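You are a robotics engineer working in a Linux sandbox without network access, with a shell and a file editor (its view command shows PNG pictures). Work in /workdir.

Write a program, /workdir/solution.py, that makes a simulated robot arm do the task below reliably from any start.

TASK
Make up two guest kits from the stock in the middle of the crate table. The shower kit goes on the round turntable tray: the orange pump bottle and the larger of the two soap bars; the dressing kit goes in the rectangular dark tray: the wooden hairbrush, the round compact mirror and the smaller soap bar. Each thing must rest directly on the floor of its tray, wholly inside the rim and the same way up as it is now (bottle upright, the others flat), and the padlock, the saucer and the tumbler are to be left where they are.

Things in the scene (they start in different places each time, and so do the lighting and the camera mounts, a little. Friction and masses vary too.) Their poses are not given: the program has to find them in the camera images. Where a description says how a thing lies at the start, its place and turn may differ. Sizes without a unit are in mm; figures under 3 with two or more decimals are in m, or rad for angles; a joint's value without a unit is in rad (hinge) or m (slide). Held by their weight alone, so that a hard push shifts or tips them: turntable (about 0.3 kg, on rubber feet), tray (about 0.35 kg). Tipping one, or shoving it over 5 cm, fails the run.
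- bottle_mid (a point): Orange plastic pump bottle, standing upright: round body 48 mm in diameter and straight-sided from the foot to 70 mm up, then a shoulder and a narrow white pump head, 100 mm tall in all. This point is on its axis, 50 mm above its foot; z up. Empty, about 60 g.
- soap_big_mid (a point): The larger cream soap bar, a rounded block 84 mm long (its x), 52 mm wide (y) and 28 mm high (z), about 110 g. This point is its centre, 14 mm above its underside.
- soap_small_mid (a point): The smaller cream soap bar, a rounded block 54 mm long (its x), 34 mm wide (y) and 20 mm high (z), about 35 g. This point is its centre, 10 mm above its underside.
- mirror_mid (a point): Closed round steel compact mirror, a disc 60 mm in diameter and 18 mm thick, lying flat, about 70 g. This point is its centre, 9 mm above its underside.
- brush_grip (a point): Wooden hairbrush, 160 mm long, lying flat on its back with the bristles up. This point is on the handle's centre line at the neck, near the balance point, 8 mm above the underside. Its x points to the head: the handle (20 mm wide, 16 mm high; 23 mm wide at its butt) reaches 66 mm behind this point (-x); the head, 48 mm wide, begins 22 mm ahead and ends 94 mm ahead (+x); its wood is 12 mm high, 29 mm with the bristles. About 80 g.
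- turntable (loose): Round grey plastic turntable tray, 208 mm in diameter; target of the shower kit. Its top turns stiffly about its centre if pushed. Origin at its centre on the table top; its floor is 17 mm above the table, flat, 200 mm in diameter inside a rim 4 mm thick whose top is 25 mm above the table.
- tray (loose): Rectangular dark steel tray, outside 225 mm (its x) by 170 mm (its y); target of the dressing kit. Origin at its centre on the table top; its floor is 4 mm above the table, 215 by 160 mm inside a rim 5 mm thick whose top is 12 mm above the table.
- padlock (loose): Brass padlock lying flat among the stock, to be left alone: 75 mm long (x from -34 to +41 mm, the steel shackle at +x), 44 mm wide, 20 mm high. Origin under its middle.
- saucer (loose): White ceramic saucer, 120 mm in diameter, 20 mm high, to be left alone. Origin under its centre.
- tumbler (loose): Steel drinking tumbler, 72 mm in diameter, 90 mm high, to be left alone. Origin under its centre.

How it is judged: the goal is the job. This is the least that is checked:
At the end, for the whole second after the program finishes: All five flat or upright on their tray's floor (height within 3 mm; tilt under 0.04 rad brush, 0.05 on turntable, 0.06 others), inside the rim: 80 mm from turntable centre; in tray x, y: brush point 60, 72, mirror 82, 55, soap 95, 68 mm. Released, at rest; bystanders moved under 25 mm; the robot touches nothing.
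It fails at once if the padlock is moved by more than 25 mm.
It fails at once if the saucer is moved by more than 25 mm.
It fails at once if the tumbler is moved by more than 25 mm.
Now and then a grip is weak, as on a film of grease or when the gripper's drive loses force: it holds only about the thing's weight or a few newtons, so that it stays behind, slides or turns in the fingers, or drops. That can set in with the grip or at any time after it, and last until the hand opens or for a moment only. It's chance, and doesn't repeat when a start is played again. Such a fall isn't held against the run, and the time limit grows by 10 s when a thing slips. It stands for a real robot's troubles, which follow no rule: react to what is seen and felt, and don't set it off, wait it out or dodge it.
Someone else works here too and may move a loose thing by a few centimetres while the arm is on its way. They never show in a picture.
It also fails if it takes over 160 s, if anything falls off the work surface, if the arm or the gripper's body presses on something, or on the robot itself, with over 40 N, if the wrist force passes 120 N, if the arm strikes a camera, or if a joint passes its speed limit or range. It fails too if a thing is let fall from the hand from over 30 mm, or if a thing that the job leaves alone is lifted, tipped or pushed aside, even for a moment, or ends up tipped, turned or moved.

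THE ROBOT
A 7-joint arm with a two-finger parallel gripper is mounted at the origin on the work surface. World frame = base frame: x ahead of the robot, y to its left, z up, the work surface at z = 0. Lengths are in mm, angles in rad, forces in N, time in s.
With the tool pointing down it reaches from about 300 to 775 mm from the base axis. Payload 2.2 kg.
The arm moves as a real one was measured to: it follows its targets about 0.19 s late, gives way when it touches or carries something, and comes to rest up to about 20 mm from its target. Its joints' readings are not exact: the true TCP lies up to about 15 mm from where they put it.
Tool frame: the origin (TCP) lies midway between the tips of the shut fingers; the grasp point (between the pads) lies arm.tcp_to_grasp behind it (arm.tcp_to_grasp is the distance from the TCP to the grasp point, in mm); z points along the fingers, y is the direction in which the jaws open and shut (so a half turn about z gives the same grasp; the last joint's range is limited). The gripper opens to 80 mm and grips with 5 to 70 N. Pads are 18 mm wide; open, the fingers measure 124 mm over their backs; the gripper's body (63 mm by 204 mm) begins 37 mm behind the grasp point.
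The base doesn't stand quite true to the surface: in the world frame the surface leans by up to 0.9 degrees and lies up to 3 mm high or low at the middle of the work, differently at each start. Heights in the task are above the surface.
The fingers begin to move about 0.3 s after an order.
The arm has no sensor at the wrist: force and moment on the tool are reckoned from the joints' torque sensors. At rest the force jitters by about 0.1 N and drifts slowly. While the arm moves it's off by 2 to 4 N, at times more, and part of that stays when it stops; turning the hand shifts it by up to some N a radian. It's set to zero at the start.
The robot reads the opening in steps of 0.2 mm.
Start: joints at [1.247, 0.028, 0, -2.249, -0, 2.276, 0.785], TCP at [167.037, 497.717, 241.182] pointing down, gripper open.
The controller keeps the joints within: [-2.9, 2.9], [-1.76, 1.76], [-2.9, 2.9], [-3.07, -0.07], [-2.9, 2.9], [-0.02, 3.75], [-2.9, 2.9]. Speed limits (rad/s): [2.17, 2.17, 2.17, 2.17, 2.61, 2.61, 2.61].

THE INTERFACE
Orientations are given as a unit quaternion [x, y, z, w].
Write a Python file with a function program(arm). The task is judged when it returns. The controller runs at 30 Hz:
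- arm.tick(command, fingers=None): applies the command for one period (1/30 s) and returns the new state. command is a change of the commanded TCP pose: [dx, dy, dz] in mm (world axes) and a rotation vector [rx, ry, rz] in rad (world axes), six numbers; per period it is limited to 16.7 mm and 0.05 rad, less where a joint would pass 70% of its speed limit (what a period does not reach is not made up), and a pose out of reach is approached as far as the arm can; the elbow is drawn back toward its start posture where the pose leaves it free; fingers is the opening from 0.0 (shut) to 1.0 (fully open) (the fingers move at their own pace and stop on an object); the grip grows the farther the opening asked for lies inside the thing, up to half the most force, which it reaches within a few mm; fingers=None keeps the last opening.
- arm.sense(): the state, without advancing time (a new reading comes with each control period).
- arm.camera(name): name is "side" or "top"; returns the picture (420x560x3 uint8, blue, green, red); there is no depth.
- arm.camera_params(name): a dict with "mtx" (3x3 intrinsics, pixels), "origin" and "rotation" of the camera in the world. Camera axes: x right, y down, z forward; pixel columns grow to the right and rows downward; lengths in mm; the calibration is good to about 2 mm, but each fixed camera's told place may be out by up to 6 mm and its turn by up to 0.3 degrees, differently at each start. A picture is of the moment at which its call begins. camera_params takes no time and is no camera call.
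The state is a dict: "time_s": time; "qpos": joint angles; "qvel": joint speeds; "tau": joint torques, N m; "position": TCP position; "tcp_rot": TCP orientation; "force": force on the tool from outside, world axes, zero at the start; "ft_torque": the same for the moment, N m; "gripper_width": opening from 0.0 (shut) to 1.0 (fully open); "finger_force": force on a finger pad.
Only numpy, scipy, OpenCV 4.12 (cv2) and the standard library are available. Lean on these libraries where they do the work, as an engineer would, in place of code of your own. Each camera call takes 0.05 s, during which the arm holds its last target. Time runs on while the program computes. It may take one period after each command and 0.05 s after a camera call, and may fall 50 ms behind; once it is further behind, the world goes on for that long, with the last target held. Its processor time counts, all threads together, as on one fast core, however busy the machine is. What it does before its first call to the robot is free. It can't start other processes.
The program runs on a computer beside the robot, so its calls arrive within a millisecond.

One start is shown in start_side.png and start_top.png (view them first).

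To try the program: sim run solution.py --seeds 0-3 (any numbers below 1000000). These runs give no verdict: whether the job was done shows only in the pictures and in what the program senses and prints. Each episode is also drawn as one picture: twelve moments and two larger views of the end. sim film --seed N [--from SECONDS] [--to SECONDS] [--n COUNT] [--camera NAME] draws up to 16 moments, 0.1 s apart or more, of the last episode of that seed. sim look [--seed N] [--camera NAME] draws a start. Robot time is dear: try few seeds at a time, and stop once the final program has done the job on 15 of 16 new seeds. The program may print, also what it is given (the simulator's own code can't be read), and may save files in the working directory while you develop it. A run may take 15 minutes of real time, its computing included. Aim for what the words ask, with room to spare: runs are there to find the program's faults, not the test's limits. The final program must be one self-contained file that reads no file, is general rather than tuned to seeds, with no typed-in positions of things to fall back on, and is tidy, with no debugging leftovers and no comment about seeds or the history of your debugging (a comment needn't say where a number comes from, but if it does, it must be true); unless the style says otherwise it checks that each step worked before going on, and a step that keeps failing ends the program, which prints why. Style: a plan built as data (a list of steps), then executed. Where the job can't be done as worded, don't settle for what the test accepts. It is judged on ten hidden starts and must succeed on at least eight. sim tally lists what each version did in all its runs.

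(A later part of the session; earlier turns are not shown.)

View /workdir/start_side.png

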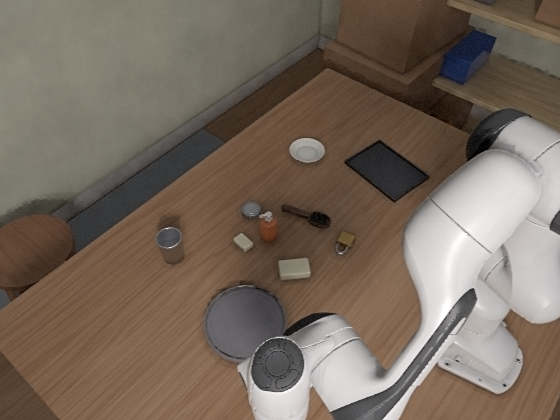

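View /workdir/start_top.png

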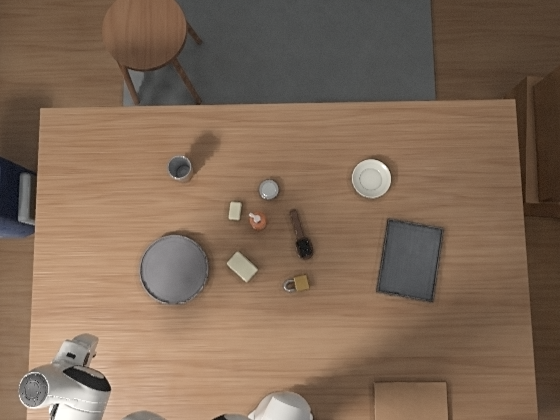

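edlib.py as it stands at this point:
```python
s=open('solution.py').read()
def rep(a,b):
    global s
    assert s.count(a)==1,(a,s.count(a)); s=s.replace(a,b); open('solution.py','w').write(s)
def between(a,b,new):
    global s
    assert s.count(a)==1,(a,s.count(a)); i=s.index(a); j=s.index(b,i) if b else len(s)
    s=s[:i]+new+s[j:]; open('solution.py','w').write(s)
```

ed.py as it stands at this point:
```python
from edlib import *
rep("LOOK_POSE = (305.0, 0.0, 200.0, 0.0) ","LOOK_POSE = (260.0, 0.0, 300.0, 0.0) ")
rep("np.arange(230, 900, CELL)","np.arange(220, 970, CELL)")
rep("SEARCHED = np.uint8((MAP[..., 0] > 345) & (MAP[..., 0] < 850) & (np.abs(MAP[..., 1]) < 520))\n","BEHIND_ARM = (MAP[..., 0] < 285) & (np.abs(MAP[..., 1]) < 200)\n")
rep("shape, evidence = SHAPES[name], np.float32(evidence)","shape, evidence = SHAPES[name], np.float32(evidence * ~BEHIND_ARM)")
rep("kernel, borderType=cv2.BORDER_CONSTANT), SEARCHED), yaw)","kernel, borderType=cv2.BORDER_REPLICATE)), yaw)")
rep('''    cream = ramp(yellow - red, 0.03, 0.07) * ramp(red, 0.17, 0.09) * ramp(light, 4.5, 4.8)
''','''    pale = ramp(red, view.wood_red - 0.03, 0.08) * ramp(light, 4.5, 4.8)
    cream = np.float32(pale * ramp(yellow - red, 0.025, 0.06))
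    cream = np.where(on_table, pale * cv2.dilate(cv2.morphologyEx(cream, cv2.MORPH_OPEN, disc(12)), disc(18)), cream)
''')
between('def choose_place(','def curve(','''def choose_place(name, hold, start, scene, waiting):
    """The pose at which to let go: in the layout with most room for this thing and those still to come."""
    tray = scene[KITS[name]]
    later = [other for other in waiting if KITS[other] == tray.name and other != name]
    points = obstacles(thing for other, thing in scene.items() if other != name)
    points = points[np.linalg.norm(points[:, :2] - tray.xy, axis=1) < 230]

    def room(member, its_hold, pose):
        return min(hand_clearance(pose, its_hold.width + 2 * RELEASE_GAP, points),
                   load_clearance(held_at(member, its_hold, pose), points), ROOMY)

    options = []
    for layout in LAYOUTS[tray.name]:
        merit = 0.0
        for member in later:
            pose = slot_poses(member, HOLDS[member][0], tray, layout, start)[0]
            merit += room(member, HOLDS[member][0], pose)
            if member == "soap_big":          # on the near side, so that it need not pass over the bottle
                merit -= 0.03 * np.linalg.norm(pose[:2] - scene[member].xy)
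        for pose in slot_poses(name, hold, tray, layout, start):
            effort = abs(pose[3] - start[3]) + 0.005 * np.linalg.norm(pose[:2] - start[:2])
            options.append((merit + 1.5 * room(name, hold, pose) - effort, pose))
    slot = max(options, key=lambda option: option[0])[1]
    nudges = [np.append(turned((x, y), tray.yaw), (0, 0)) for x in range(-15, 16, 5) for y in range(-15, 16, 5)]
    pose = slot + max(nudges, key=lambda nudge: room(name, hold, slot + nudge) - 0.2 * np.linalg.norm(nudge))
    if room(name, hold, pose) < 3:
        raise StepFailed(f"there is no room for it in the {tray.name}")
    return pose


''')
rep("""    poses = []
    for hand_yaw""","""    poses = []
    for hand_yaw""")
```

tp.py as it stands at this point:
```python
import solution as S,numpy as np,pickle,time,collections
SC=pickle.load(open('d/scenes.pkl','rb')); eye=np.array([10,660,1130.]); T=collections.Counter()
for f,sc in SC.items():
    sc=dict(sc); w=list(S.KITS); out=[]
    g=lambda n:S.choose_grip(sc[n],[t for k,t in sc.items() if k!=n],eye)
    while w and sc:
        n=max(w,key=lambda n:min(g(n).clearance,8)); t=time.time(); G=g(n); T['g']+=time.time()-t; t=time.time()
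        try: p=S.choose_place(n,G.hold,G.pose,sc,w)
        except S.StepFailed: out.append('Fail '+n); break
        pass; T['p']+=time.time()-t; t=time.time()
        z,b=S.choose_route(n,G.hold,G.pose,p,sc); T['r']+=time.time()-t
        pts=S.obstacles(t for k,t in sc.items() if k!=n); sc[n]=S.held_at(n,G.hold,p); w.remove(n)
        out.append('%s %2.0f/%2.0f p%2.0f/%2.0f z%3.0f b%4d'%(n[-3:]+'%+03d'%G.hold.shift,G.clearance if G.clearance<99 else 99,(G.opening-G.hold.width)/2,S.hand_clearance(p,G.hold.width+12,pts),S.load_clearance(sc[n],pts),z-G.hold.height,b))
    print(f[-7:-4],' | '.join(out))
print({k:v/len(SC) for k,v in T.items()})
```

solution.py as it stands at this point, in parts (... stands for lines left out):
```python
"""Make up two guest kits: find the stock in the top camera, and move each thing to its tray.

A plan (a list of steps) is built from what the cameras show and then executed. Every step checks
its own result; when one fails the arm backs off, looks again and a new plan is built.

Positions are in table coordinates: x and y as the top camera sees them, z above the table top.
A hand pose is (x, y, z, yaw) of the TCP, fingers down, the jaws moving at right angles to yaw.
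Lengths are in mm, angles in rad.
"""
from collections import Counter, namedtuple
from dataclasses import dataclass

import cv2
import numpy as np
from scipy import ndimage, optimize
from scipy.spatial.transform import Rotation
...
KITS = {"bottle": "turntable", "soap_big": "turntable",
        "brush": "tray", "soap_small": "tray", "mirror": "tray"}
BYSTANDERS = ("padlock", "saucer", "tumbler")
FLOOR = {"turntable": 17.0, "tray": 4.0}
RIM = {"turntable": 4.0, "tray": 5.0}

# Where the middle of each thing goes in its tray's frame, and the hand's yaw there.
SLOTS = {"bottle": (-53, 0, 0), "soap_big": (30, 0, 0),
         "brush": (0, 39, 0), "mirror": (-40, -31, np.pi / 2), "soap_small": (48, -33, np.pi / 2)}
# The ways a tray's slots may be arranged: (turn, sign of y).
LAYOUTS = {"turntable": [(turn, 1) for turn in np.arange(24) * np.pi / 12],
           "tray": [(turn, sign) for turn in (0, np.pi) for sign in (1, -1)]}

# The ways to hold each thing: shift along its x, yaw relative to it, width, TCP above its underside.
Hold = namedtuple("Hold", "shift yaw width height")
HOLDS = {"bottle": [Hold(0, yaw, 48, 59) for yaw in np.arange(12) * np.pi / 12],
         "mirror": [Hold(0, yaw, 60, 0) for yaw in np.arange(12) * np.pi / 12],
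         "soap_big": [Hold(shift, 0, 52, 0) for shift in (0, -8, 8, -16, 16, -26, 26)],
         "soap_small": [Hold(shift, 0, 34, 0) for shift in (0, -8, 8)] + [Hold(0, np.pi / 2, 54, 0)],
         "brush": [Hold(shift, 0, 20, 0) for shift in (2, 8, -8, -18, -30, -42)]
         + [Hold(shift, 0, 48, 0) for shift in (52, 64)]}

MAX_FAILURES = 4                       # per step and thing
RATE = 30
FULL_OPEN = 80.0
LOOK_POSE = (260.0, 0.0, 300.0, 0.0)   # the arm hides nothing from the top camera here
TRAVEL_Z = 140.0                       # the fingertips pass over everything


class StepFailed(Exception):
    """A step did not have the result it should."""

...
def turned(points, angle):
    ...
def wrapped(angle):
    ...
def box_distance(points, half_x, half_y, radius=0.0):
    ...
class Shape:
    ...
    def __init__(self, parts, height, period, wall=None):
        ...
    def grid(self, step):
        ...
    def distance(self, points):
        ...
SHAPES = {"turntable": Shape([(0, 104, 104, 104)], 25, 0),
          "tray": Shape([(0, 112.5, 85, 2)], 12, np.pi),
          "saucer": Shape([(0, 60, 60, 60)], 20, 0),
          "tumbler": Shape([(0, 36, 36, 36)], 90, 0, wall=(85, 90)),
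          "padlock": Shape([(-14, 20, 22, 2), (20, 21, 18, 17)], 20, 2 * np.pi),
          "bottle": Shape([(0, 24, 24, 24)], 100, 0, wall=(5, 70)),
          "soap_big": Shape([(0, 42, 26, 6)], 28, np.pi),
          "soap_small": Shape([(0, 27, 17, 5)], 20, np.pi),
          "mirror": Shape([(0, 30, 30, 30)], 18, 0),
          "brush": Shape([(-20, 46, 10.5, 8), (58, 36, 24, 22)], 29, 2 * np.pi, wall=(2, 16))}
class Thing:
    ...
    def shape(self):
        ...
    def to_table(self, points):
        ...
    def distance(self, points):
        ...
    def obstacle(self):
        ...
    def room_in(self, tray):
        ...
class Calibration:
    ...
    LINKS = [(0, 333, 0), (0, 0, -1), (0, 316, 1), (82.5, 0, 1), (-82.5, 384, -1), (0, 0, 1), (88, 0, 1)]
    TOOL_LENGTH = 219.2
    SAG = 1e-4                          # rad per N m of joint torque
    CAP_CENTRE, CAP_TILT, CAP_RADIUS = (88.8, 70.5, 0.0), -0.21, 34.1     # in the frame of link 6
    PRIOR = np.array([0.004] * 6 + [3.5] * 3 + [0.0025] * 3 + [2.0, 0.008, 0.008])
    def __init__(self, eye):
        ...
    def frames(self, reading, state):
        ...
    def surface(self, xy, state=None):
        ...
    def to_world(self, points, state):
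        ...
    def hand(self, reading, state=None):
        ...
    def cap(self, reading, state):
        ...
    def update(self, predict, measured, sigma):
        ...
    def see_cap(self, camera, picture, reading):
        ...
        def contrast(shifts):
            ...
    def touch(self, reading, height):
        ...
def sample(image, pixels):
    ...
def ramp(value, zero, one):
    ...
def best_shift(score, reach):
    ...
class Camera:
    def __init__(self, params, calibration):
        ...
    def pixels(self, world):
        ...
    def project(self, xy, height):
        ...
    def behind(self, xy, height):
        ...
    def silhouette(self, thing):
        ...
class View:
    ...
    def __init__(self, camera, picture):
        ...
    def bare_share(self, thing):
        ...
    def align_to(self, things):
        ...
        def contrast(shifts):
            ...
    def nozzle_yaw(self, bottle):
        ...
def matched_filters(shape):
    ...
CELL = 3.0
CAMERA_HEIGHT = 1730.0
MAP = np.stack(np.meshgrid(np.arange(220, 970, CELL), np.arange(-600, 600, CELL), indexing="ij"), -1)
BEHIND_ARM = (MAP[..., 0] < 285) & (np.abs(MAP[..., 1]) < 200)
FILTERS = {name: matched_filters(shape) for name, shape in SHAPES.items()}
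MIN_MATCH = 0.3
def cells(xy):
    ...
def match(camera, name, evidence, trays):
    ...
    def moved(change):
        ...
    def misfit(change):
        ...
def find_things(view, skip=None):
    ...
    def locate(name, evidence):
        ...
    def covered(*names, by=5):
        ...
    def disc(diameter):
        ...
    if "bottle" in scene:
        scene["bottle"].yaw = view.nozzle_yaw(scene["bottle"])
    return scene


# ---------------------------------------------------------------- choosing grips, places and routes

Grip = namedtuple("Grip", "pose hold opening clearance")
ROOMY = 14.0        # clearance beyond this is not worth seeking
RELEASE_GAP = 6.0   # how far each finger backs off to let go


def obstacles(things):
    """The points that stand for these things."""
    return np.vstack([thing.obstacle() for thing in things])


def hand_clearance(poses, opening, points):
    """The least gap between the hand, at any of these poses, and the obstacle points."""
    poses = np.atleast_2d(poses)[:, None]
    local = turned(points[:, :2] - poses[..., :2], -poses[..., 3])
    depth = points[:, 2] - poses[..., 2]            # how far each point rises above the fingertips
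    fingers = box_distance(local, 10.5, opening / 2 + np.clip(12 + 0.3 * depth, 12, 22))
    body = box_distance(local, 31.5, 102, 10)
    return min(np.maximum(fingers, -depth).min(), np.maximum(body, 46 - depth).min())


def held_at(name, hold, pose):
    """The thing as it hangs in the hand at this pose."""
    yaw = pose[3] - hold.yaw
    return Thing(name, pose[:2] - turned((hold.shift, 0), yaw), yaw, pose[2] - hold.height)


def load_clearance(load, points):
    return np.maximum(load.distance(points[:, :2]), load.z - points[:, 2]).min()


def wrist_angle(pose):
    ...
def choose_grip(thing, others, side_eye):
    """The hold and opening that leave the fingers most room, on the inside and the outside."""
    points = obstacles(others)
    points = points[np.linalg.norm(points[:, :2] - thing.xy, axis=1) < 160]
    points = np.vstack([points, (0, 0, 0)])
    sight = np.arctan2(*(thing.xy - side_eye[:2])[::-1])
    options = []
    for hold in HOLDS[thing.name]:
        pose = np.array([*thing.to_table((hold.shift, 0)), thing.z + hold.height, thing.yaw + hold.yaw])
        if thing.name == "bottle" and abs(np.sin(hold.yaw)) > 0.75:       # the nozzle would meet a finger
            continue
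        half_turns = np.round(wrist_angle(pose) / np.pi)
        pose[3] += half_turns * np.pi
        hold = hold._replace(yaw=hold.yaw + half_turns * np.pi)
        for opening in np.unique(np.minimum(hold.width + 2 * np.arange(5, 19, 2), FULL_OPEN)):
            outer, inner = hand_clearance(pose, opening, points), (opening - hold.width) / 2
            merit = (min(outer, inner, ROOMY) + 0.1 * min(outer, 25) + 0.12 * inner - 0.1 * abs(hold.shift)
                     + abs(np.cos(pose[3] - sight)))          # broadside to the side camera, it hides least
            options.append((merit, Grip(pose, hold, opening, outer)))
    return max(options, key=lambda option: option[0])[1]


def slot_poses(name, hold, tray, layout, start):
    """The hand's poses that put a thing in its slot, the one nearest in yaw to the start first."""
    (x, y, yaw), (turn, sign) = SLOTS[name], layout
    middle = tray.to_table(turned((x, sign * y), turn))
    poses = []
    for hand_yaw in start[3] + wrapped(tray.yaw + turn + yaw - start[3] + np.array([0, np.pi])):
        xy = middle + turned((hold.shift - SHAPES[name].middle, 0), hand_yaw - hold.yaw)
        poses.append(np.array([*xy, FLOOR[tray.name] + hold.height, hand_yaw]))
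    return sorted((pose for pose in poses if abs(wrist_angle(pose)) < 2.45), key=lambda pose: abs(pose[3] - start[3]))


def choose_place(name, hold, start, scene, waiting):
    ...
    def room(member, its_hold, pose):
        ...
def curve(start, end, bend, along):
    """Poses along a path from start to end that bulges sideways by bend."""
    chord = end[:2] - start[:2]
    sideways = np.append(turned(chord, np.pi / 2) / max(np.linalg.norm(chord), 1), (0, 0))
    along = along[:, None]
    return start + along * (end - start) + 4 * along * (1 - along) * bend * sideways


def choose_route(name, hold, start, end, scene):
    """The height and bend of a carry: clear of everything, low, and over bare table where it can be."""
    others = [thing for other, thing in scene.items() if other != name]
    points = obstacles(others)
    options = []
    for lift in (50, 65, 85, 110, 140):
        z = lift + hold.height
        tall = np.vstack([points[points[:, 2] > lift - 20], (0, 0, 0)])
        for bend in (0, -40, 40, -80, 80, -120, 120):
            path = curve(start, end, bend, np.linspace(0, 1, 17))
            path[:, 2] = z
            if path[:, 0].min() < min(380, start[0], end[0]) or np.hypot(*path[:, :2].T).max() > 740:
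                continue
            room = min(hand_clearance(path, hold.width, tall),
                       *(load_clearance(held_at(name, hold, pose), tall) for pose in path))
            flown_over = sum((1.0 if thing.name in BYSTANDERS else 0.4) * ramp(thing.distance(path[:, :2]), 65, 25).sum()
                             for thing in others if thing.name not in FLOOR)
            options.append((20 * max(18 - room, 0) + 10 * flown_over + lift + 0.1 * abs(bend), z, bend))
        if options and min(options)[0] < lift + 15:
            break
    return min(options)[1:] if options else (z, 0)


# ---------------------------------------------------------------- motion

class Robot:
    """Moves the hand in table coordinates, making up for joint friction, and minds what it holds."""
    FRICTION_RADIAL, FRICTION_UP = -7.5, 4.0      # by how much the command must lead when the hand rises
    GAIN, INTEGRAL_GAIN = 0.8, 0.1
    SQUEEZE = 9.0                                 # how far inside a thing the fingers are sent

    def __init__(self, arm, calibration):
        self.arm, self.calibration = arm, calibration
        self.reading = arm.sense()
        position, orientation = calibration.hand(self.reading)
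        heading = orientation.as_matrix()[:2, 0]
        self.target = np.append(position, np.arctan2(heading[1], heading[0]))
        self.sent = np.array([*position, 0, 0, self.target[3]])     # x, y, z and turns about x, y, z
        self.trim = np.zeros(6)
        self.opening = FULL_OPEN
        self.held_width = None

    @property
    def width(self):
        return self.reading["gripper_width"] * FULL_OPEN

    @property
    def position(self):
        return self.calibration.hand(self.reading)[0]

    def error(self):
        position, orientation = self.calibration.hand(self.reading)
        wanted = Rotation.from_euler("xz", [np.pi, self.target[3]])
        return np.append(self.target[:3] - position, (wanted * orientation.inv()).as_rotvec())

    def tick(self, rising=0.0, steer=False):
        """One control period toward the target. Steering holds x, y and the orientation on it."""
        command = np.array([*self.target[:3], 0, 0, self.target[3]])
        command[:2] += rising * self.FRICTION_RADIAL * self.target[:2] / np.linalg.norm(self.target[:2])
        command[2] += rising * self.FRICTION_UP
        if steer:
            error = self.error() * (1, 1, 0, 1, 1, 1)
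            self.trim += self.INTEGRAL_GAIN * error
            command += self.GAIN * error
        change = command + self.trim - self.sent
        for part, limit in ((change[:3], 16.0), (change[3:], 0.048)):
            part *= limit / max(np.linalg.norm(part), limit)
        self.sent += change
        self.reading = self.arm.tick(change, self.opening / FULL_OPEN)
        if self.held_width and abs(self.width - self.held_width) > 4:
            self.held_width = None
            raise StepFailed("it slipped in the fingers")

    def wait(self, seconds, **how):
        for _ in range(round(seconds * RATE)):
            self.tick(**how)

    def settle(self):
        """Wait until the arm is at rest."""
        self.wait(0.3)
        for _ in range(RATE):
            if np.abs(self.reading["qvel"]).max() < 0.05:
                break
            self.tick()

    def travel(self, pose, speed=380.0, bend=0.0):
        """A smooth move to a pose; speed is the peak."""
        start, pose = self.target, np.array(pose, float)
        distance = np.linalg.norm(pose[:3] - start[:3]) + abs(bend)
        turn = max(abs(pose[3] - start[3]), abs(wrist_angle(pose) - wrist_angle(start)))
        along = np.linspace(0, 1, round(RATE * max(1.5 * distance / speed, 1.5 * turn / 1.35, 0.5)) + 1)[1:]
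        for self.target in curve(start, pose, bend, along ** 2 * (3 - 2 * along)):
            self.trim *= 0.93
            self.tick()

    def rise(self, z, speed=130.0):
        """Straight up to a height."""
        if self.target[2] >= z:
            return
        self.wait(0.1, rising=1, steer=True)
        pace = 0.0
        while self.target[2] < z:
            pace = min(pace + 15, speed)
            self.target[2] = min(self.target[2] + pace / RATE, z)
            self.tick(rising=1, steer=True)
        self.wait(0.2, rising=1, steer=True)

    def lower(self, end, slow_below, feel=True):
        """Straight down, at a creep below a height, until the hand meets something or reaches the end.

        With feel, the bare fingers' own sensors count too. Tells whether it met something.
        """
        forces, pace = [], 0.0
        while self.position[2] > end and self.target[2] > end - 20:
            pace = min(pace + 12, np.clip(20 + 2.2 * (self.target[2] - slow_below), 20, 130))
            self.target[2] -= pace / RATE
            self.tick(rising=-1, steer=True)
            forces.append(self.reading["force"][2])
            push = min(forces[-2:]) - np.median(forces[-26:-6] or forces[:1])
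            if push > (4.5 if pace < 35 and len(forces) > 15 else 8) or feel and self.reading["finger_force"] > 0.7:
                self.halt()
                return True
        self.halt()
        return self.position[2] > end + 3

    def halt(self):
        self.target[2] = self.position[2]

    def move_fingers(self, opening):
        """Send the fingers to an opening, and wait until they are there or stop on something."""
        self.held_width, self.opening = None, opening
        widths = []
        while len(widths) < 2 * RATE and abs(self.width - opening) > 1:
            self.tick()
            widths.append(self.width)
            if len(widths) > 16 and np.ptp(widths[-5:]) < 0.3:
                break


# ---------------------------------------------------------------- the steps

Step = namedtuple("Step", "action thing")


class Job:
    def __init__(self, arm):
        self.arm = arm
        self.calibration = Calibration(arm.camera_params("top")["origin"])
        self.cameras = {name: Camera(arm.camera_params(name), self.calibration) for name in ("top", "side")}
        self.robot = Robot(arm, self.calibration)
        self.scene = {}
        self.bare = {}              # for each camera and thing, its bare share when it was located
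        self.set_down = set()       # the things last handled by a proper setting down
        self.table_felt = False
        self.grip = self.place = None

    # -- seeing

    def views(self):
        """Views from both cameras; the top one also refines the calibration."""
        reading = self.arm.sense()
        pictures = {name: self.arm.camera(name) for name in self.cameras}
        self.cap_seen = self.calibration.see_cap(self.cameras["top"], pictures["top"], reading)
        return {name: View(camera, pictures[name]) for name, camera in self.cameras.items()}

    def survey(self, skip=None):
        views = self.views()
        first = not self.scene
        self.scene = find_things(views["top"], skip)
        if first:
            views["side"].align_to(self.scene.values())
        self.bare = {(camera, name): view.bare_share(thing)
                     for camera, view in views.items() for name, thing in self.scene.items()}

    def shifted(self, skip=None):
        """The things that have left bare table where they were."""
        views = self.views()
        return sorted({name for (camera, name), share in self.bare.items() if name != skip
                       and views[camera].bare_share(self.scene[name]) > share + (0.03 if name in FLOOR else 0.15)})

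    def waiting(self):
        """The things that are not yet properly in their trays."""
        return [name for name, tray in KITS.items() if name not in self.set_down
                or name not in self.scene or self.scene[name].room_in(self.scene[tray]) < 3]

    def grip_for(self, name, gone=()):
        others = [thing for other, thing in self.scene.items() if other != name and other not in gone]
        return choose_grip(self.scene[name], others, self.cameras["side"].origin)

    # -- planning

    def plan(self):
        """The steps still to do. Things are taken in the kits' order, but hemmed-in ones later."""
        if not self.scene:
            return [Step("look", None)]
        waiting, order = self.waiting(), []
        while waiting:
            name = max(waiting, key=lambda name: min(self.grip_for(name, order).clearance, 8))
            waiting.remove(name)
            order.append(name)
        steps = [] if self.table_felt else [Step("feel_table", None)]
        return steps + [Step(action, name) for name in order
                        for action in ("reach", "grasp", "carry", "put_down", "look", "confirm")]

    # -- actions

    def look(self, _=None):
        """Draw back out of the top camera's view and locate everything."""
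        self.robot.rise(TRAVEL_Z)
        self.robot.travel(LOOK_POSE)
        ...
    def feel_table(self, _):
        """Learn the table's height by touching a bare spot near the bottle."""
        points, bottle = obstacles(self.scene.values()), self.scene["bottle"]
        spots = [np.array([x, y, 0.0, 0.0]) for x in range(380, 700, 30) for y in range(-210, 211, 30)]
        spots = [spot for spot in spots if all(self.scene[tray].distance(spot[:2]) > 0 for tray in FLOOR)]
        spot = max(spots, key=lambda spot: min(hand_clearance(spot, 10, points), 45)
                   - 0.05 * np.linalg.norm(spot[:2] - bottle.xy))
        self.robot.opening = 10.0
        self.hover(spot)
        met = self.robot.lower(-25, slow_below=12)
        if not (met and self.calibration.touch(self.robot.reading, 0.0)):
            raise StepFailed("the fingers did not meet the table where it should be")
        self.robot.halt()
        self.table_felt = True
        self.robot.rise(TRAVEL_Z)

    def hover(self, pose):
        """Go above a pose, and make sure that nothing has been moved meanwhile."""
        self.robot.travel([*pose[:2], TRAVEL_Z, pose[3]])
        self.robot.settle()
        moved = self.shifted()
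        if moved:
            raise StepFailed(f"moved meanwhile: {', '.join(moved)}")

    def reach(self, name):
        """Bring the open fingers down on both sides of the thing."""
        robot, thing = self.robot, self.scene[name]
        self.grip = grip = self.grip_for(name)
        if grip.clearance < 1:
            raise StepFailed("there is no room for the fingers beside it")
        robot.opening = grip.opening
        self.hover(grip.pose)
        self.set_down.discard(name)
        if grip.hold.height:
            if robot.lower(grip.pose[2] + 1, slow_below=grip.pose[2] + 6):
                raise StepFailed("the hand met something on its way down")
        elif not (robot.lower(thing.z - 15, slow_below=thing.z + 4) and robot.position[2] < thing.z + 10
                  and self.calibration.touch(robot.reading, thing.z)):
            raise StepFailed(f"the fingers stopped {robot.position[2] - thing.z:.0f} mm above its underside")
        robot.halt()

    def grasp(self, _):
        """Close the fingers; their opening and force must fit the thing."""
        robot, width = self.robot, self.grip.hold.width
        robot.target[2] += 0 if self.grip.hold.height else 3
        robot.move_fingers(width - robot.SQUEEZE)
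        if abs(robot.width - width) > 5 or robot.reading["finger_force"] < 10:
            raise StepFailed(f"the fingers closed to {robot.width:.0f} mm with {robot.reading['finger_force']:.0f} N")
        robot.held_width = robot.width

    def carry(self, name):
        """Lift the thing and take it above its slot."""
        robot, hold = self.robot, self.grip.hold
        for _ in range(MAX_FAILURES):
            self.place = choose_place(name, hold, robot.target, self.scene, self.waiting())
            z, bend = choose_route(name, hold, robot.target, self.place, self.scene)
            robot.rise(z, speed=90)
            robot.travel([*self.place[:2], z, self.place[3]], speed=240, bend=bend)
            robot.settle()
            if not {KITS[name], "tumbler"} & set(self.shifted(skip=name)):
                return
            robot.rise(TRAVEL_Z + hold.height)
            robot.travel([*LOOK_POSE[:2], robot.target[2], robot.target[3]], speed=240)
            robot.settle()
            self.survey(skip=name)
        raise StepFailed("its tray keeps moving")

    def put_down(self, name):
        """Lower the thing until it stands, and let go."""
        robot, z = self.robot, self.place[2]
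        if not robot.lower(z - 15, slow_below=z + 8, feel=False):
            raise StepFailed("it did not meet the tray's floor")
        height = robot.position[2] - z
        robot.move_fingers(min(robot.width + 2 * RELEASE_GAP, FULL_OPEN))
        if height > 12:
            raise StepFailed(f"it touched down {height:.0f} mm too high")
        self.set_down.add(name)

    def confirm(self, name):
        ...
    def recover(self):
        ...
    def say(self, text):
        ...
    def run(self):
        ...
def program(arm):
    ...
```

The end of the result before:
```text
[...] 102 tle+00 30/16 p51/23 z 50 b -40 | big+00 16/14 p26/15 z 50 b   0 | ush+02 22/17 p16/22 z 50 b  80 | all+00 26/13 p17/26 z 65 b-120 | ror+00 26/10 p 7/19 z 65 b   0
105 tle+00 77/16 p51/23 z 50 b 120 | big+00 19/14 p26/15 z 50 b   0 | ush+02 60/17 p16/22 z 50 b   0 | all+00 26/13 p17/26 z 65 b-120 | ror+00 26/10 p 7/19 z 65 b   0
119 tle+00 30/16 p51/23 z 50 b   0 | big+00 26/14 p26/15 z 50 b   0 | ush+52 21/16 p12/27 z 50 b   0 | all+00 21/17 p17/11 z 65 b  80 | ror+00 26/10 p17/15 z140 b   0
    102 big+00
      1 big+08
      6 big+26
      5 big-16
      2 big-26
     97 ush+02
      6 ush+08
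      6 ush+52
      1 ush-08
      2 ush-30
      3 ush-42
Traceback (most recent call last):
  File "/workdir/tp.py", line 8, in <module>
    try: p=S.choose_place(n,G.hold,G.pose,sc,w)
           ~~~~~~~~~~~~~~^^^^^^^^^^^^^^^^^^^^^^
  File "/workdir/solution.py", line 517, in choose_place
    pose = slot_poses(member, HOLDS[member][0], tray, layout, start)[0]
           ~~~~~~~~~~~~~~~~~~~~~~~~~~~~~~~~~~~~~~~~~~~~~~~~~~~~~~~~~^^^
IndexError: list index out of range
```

```bash
cd /workdir; cat > ed.py <<'E'
from edlib import *
rep("""A hand pose is (x, y, z, yaw) of the TCP, fingers down, the jaws moving at right angles to yaw.
""","""A hand pose is (x, y, z, yaw, lean) of the TCP: the jaws move level and at right angles to yaw, and
the hand leans from the vertical toward yaw.
""")
between("# The ways to hold each thing","MAX_FAILURES",'''# A way to hold a thing: the shift along its x, the yaw relative to it, its width there, the TCP's
# height above its underside, and the hand's lean.
Hold = namedtuple("Hold", "shift yaw width height lean", defaults=(0.0, 0.0))
HOLDS = {"bottle": [Hold(0, yaw, 48, 59) for yaw in np.arange(-3, 4) * np.pi / 12],     # clear of the nozzle
         "mirror": [Hold(0, yaw, 60) for yaw in np.arange(12) * np.pi / 12],
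         "soap_big": [Hold(shift, 0, 52) for shift in (0, -8, 8, -16, 16)],
         "soap_small": [Hold(shift, 0, 34) for shift in (0, -8, 8)] + [Hold(0, np.pi / 2, 54)],
         "brush": [Hold(shift, 0, 20) for shift in (2, 8, -8, -18)]}
# Holds off balance or with the hand leaning, used only to move a hemmed-in thing to a clear spot.
LEANS = [(0.0, 0.0), (3.5, 0.4), (3.5, -0.4)]
MAKESHIFT_HOLDS = {"soap_big": [Hold(shift, 0, 52, *lean) for shift in (0, -26, 26) for lean in LEANS],
                   "brush": [Hold(shift, 0, width, *lean) for shift, width in ((0, 20), (-42, 20), (56, 48))
                             for lean in LEANS]}

''')
rep("(260.0, 0.0, 300.0, 0.0)   #","(260.0, 0.0, 300.0, 0.0, 0.0)   #")
rep('"mirror": (-40, -31, np.pi / 2), "soap_small": (48, -33,','"mirror": (-43, -31, np.pi / 2), "soap_small": (51, -33,')
between("def hand_clearance(","def held_at",'''def hand_clearance(poses, opening, points):
    """The least gap between the hand, at any of these poses, and the obstacle points."""
    poses = np.atleast_2d(poses)[:, None]
    local = turned(points[:, :2] - poses[..., :2], -poses[..., 3])
    top, lean = points[:, 2] - poses[..., 2], poses[..., 4]
    gaps = []
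    for rise in (top, np.minimum(top, 55), np.minimum(top, 0)) if lean.any() else (top,):
        across, depth = np.moveaxis(turned(np.stack([local[..., 0], rise], -1), lean), -1, 0)
        section = np.stack([across, local[..., 1]], -1)          # depth runs up the hand from its fingertips
        fingers = box_distance(section, 10.5, opening / 2 + np.clip(12 + 0.3 * depth, 12, 22))
        gaps += [np.maximum(fingers, -depth).min(), np.maximum(box_distance(section, 31.5, 102, 10), 46 - depth).min()]
    return min(gaps)


''')
rep('"Grip", "pose hold opening clearance")','"Grip", "pose hold opening clearance makeshift")')
rep("ROOMY = 14.0","ROOMY = 13.0")
between("    for hold in HOLDS[thing.name]:","def choose_place",'''    for hold in HOLDS[thing.name] + MAKESHIFT_HOLDS.get(thing.name, []):
        makeshift = hold not in HOLDS[thing.name]
        pose = np.array([*thing.to_table((hold.shift, 0)), thing.z + hold.height, thing.yaw + hold.yaw, hold.lean])
        half_turns = np.round(wrist_angle(pose) / np.pi)
        pose[3] += half_turns * np.pi
        hold = hold._replace(yaw=hold.yaw + half_turns * np.pi)
        effort = 5 * makeshift + 3 * abs(hold.lean) + 0.06 * abs(hold.shift) + 0.1 * hold.width
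        effort += abs(np.sin(pose[3] - sight))                # broadside to the side camera, the hand hides least
        for opening in np.unique(np.minimum(hold.width + 2 * np.arange(5, 19, 2), FULL_OPEN)):
            outer, inner = hand_clearance(pose, opening, points), (opening - hold.width) / 2
            merit = min(outer, inner, ROOMY) + 0.1 * min(outer, 25) + 0.12 * inner - effort
            options.append((merit, Grip(pose, hold, opening, outer, makeshift)))
    return max(options, key=lambda option: option[0])[1]


def slot_poses(name, hold, tray, layout, start):
    """The hand's poses, within the wrist's range, that put a thing in its slot."""
    (x, y, yaw), (turn, sign) = SLOTS[name], layout
    middle = tray.to_table(turned((x, sign * y), turn))
    poses = []
    for hand_yaw in wrapped(tray.yaw + turn + yaw) + np.pi * np.arange(-2, 3):
        xy = middle + turned((hold.shift - SHAPES[name].middle, 0), hand_yaw - hold.yaw)
        poses.append(np.array([*xy, FLOOR[tray.name] + hold.height, hand_yaw, 0.0]))
    return [pose for pose in poses if abs(wrist_angle(pose)) < 2.45]


def choose_clear_spot(name, hold, start, scene):
    """The pose at which to let go of a thing on the table nearby, where it can be held properly."""
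    others = [thing for other, thing in scene.items() if other != name]
    points = obstacles(others)
    points = points[np.linalg.norm(points[:, :2] - start[:2], axis=1) < 330]

    def merit(pose):
        load, proper = held_at(name, hold, pose), HOLDS[name][0]
        if any(scene[tray].distance(load.xy) < 0 for tray in FLOOR):
            return -np.inf
        room = min(load_clearance(load, points), hand_clearance(pose, hold.width + 2 * RELEASE_GAP, points),
                   hand_clearance(np.array([*load.xy, 0, load.yaw, 0]), proper.width + 24, points), 18)
        return room - 0.03 * np.linalg.norm(pose[:2] - start[:2])

    poses = [np.array([start[0] + x, start[1] + y, hold.height, *start[3:]])
             for x in range(-210, 61, 30) for y in range(-180, 181, 30)]
    pose = max((pose for pose in poses if 400 < np.hypot(*pose[:2]) < 720), key=merit)
    if merit(pose) < 0:
        raise StepFailed("there is no clear spot to move it to")
    return pose


''')
rep("def slot_poses(name, hold, tray, layout, start):","def slot_poses(name, hold, tray, layout):")
rep("tray, layout, start)[0]","tray, layout)[0]"); rep("tray, layout, start):","tray, layout):")
rep("tray.yaw), (0, 0))","tray.yaw), (0, 0, 0))"); rep("1), (0, 0))","1), (0, 0, 0))")
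rep('''        self.target = np.append(position, np.arctan2(heading[1], heading[0]))
        self.sent = np.array([*position, 0, 0, self.target[3]])     # x, y, z and turns about x, y, z
        self.trim = np.zeros(6)
''','''        self.target = np.array([*position, np.arctan2(heading[1], heading[0]), 0.0])
        self.sent_position, self.sent_orientation = position, orientation
        self.trim = np.zeros(6)                   # the integral part of the steering
''')
between("    def error(self):","        self.reading = self.arm.tick",'''    def tick(self, rising=0.0, steer=False):
        """One control period toward the target. Steering holds x, y and the orientation on it."""
        position, orientation = self.target[:3], Rotation.from_euler("xyz", [np.pi, self.target[4], self.target[3]])
        lead = np.zeros(6)
        lead[:2] = rising * self.FRICTION_RADIAL * position[:2] / np.linalg.norm(position[:2])
        lead[2] = rising * self.FRICTION_UP
        if steer:
            actual, its_orientation = self.calibration.hand(self.reading)
            error = np.array([*(position - actual)[:2], 0, *(orientation * its_orientation.inv()).as_rotvec()])
            self.trim += self.INTEGRAL_GAIN * error
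            lead += self.GAIN * error
        lead += self.trim
        shift = position + lead[:3] - self.sent_position
        turn = (Rotation.from_rotvec(lead[3:]) * orientation * self.sent_orientation.inv()).as_rotvec()
        shift *= 16.0 / max(np.linalg.norm(shift), 16.0)
        turn *= 0.048 / max(np.linalg.norm(turn), 0.048)
        self.sent_position = self.sent_position + shift
        self.sent_orientation = Rotation.from_rotvec(turn) * self.sent_orientation
''')
rep("self.arm.tick(change,","self.arm.tick(np.append(shift, turn),")
rep("turn = max(abs(pose[3] - start[3]),","turn = max(np.linalg.norm(pose[3:] - start[3:]),")
between("        waiting, order = self.waiting(), []","    # -- actions",'''        waiting, gone = self.waiting(), []
        steps = [] if self.table_felt else [Step("feel_table", None)]
        while waiting:
            grips = {name: self.grip_for(name, gone) for name in waiting}
            name = max(waiting, key=lambda name: min(grips[name].clearance, 8) - 4 * grips[name].makeshift)
            if grips[name].makeshift:           # what follows depends on where it comes to lie
                return steps + [Step(action, name) for action in MOVE_ASIDE]
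            steps += [Step(action, name) for action in PUT_IN_TRAY]
            waiting.remove(name)
            gone.append(name)
        return steps

''')
rep('''Step = namedtuple("Step", "action thing")
''','''Step = namedtuple("Step", "action thing")
PUT_IN_TRAY = ("reach", "grasp", "carry_to_tray", "put_down", "look", "confirm")
MOVE_ASIDE = ("reach_somehow", "grasp", "carry_aside", "put_down", "look")
''')
rep("np.array([x, y, 0.0, 0.0])","np.array([x, y, 0.0, 0.0, 0.0])")
rep("TRAVEL_Z, pose[3]])","TRAVEL_Z, *pose[3:]])")
rep('''    def reach(self, name):
        """Bring''','''    def reach(self, name):
        """Reach for the thing with a hold that is fit for putting it in its tray."""
        if self.grip_for(name).makeshift:
            raise StepFailed("it is hemmed in now")
        self.reach_somehow(name)

    def reach_somehow(self, name):
        """Bring''')
rep('''        if grip.hold.height:
''','''        if name == "bottle":
''')
rep("self.calibration.touch(robot.reading, thing.z)):","self.calibration.touch(robot.reading, grip.pose[2])):")
rep("robot.position[2] < thing.z + 10","robot.position[2] < grip.pose[2] + 10")
rep("robot.lower(thing.z - 15, slow_below=thing.z + 4)","robot.lower(grip.pose[2] - 15, slow_below=grip.pose[2] + 4)")
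rep("    def grasp(self, _):","    def grasp(self, name):")
rep("0 if self.grip.hold.height else 3",'0 if name == "bottle" else 3')
between("    def carry(self, name):","    def put_down",'''    def carry(self, name, place):
        """Lift the thing and take it above a place."""
        robot, self.place = self.robot, place
        z, bend = choose_route(name, self.grip.hold, robot.target, place, self.scene)
        robot.rise(z, speed=90)
        robot.travel([*place[:2], z, *place[3:]], speed=240, bend=bend)
        robot.settle()

    def carry_aside(self, name):
        self.carry(name, choose_clear_spot(name, self.grip.hold, self.robot.target, self.scene))

    def carry_to_tray(self, name):
        """Take the thing above its slot; if the tray has been moved meanwhile, look again and follow it."""
        robot, hold = self.robot, self.grip.hold
        for _ in range(MAX_FAILURES):
            self.carry(name, choose_place(name, hold, robot.target, self.scene, self.waiting()))
            if not {KITS[name], "tumbler"} & set(self.shifted(skip=name)):
                return
            robot.rise(TRAVEL_Z + hold.height)
            robot.travel(LOOK_POSE, speed=240)
            robot.settle()
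            self.survey(skip=name)
            robot.travel([*self.place[:2], TRAVEL_Z + hold.height, *self.place[3:]], speed=240)
        raise StepFailed("its tray keeps moving")

''')
rep("it did not meet the tray's floor","it did not touch down")
rep("            if path[:, 0].min() < min(380, start[0], end[0]) or np.hypot(*path[:, :2].T).max() > 740:","            if bend and (path[1:-1, 0].min() < min(380, start[0], end[0]) or np.hypot(*path[1:-1, :2].T).max() > 740):")
rep("if options and min(options)[0]","if min(options)[0]"); rep("min(options)[1:] if options else (z, 0)","min(options)[1:]")
E
python3 ed.py; cat > tp.py <<'E'
import solution as S,numpy as np,pickle,time,collections
SC=pickle.load(open('d/scenes.pkl','rb')); eye=np.array([10,660,1130.]); T=collections.Counter()
for f,sc in SC.items():
    sc=dict(sc); w=list(S.KITS); out=[]
    g=lambda n:S.choose_grip(sc[n],[t for k,t in sc.items() if k!=n],eye)
    while w and len(out)<8:
        t=time.time(); GG={n:g(n) for n in w}; n=max(w,key=lambda n:min(GG[n].clearance,8)-4*GG[n].makeshift);  G=GG[n]; T['g']+=time.time()-t; t=time.time()
        try: p=S.choose_clear_spot(n,G.hold,G.pose,sc) if G.makeshift else S.choose_place(n,G.hold,G.pose,sc,w)
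        except S.StepFailed: out.append('Fail '+n); break
        T['p']+=time.time()-t; t=time.time()
        z,b=S.choose_route(n,G.hold,G.pose,p,sc); T['r']+=time.time()-t
        pts=S.obstacles(t for k,t in sc.items() if k!=n); sc[n]=S.held_at(n,G.hold,p)
        if not G.makeshift: w.remove(n)
        out.append('%s%s %2.0f/%2.0f p%2.0f/%2.0f z%3.0f b%4d'%('MK%.1f'%G.hold.lean if G.makeshift else '',n[-3:]+'%+03d'%G.hold.shift,min(G.clearance,99),(G.opening-G.hold.width)/2,S.hand_clearance(p,G.hold.width+12,pts),S.load_clearance(sc[n],pts),z-G.hold.height,b))
    print(f[-7:-4],' | '.join(out))
print({k:v/len(SC) for k,v in T.items()})
E
python3 tp.py > tp.txt; grep -E 'MK|(tle|big|ush|all|ror)... +(-[0-9]+|[0-7])/' tp.txt; echo;  grep -E 'p *(-[0-9]+|[0-7])/|/ [0-7] z|Error|Fail' tp.txt; tail -1 tp.txt; grep -oE 'z *[0-9]+ ' tp.txt | sort | uniq -c
```

```text
t05 tle+00 52/16 p51/23 z 50 b   0 | big+00 26/14 p26/15 z 50 b   0 | all+00 17/13 p14/30 z 50 b -40 | ror+00 99/10 p 9/19 z 50 b  40 | MK0.0ush+56 31/16 p56/63 z 50 b   0 | ush+02 37/17 p14/22 z 50 b  40
t15 tle+00 47/16 p51/23 z 50 b  80 | big+00 26/14 p26/15 z 50 b   0 | all+00 16/17 p19/20 z 50 b -40 | ror+00 30/10 p14/19 z 50 b   0 | MK-0.4ush+56 10/16 p25/35 z 50 b   0 | ush+02 34/17 p11/16 z 50 b -80
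t23 tle+00 41/16 p51/23 z 50 b -80 | ush+08 10/11 p16/22 z 50 b  40 | all+00 28/17 p17/16 z 65 b 120 | ror+00 34/10 p14/19 z 65 b -80 | big+00  5/ 5 p26/15 z 50 b -40
t35 tle+00 43/16 p51/23 z 50 b 120 | ush+02 93/17 p16/22 z 50 b   0 | all+00 20/17 p17/16 z 65 b   0 | ror+00 24/10 p14/19 z 65 b   0 | MK0.4big+26 10/14 p33/102 z 65 b   0 | big+00 26/14 p26/15 z140 b  40
t43 tle+00 39/16 p51/23 z 50 b  40 | all+00 18/17 p19/20 z 50 b -80 | ror+00 22/10 p14/19 z 50 b   0 | big+00 85/14 p26/15 z 50 b   0 | MK0.0ush-42 15/17 p26/51 z 65 b   0 | ush+02 26/17 p11/16 z 65 b  80
072 tle+00 39/16 p51/23 z 50 b   0 | big+00 23/14 p26/15 z 50 b-120 | all+00 27/17 p19/20 z 50 b   0 | ror+00 99/10 p14/19 z 50 b -40 | MK0.0ush+56 40/16 p99/67 z 50 b   0 | ush+02 45/17 p14/16 z 65 b -80
086 tle+00 40/16 p51/23 z 50 b  40 | big+08 26/14 p20/17 z 50 b  40 | all+00 40/17 p19/20 z 50 b   0 | ror+00 30/10 p14/19 z 50 b -40 | MK-0.4ush-42 17/17 p33/56 z 50 b   0 | ush+02 35/17 p11/16 z 50 b -80
087 tle+00 40/16 p51/23 z 50 b   0 | ush+02 28/17 p16/22 z 50 b -80 | all+00 26/17 p17/16 z 65 b -80 | ror+00 34/10 p14/19 z 65 b   0 | big+16  7/ 9 p27/15 z 50 b   0
109 tle+00 41/16 p51/23 z 50 b   0 | ush+02 40/17 p16/22 z 50 b  40 | all+00 37/17 p17/16 z 65 b -40 | ror+00 85/10 p14/19 z 65 b 120 | MK-0.4big-26 -3/14 p30/23 z 65 b   0 | big+00 26/14 p28/17 z 50 b  40
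119 tle+00 30/16 p51/23 z 50 b   0 | big+00 26/14 p26/15 z 50 b   0 | all+00 21/17 p19/20 z 50 b  80 | ror+00 26/10 p14/19 z 50 b -80 | MK-0.4ush+00 18/17 p35/79 z 50 b   0 | ush+08 26/17 p15/16 z 50 b   0
128 tle+00 39/16 p51/23 z 50 b -40 | big+00 27/14 p26/15 z 50 b  40 | all+00 21/13 p14/30 z 50 b-120 | ror+00 37/10 p 9/19 z 50 b   0 | MK-0.4ush-42  5/17 p40/97 z 50 b   0 | ush+02 29/17 p14/22 z 50 b 120
133 tle+00 31/16 p51/23 z 50 b -40 | big+00 34/14 p26/15 z 65 b   0 | all+00 99/17 p19/20 z 50 b   0 | ror+00 51/10 p14/19 z 50 b   0 | MK0.4ush+56 13/16 p18/43 z 85 b   0 | ush+02 18/17 p11/16 z 50 b  80
140 tle+00 39/16 p51/23 z 50 b -80 | big+00 26/14 p28/17 z 50 b   0 | all+00 17/13 p14/30 z 50 b  80 | ror+00 42/10 p 9/19 z 50 b -40 | MK0.0ush-42 24/17 p33/51 z 50 b   0 | ush+02 20/17 p14/22 z 50 b   0
156 tle+00 39/16 p51/23 z 50 b   0 | ush+02 26/17 p16/22 z 50 b   0 | all+00 42/17 p17/16 z 65 b  40 | ror+00 26/10 p14/19 z 65 b -80 | MK0.4big+26 24/14 p57/29 z 50 b   0 | big+00 21/14 p26/15 z 65 b  80
165 tle+00 99/16 p51/23 z 50 b   0 | ush+02 66/17 p16/22 z 50 b  40 | all+00 24/13 p14/26 z 65 b 120 | ror+00 95/10 p 9/19 z 65 b   0 | MK-0.4big-26 -0/14 p34/85 z 65 b   0 | big+00 31/14 p26/15 z 50 b   0
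173 tle+00 39/16 p51/23 z 50 b -40 | big+00 17/14 p28/17 z 50 b   0 | all+00 17/17 p19/20 z 50 b -40 | ror+00 26/10 p14/19 z 50 b   0 | MK0.4ush-42 25/17 p47/51 z 50 b   0 | ush+02 27/17 p11/16 z 50 b -40

{'g': 0.16504500836742167, 'p': 0.12430119271181067, 'r': 0.18224732364927018}
    615 z 50 
    370 z 65 
      1 z 85 
      2 z110 
      6 z140
```

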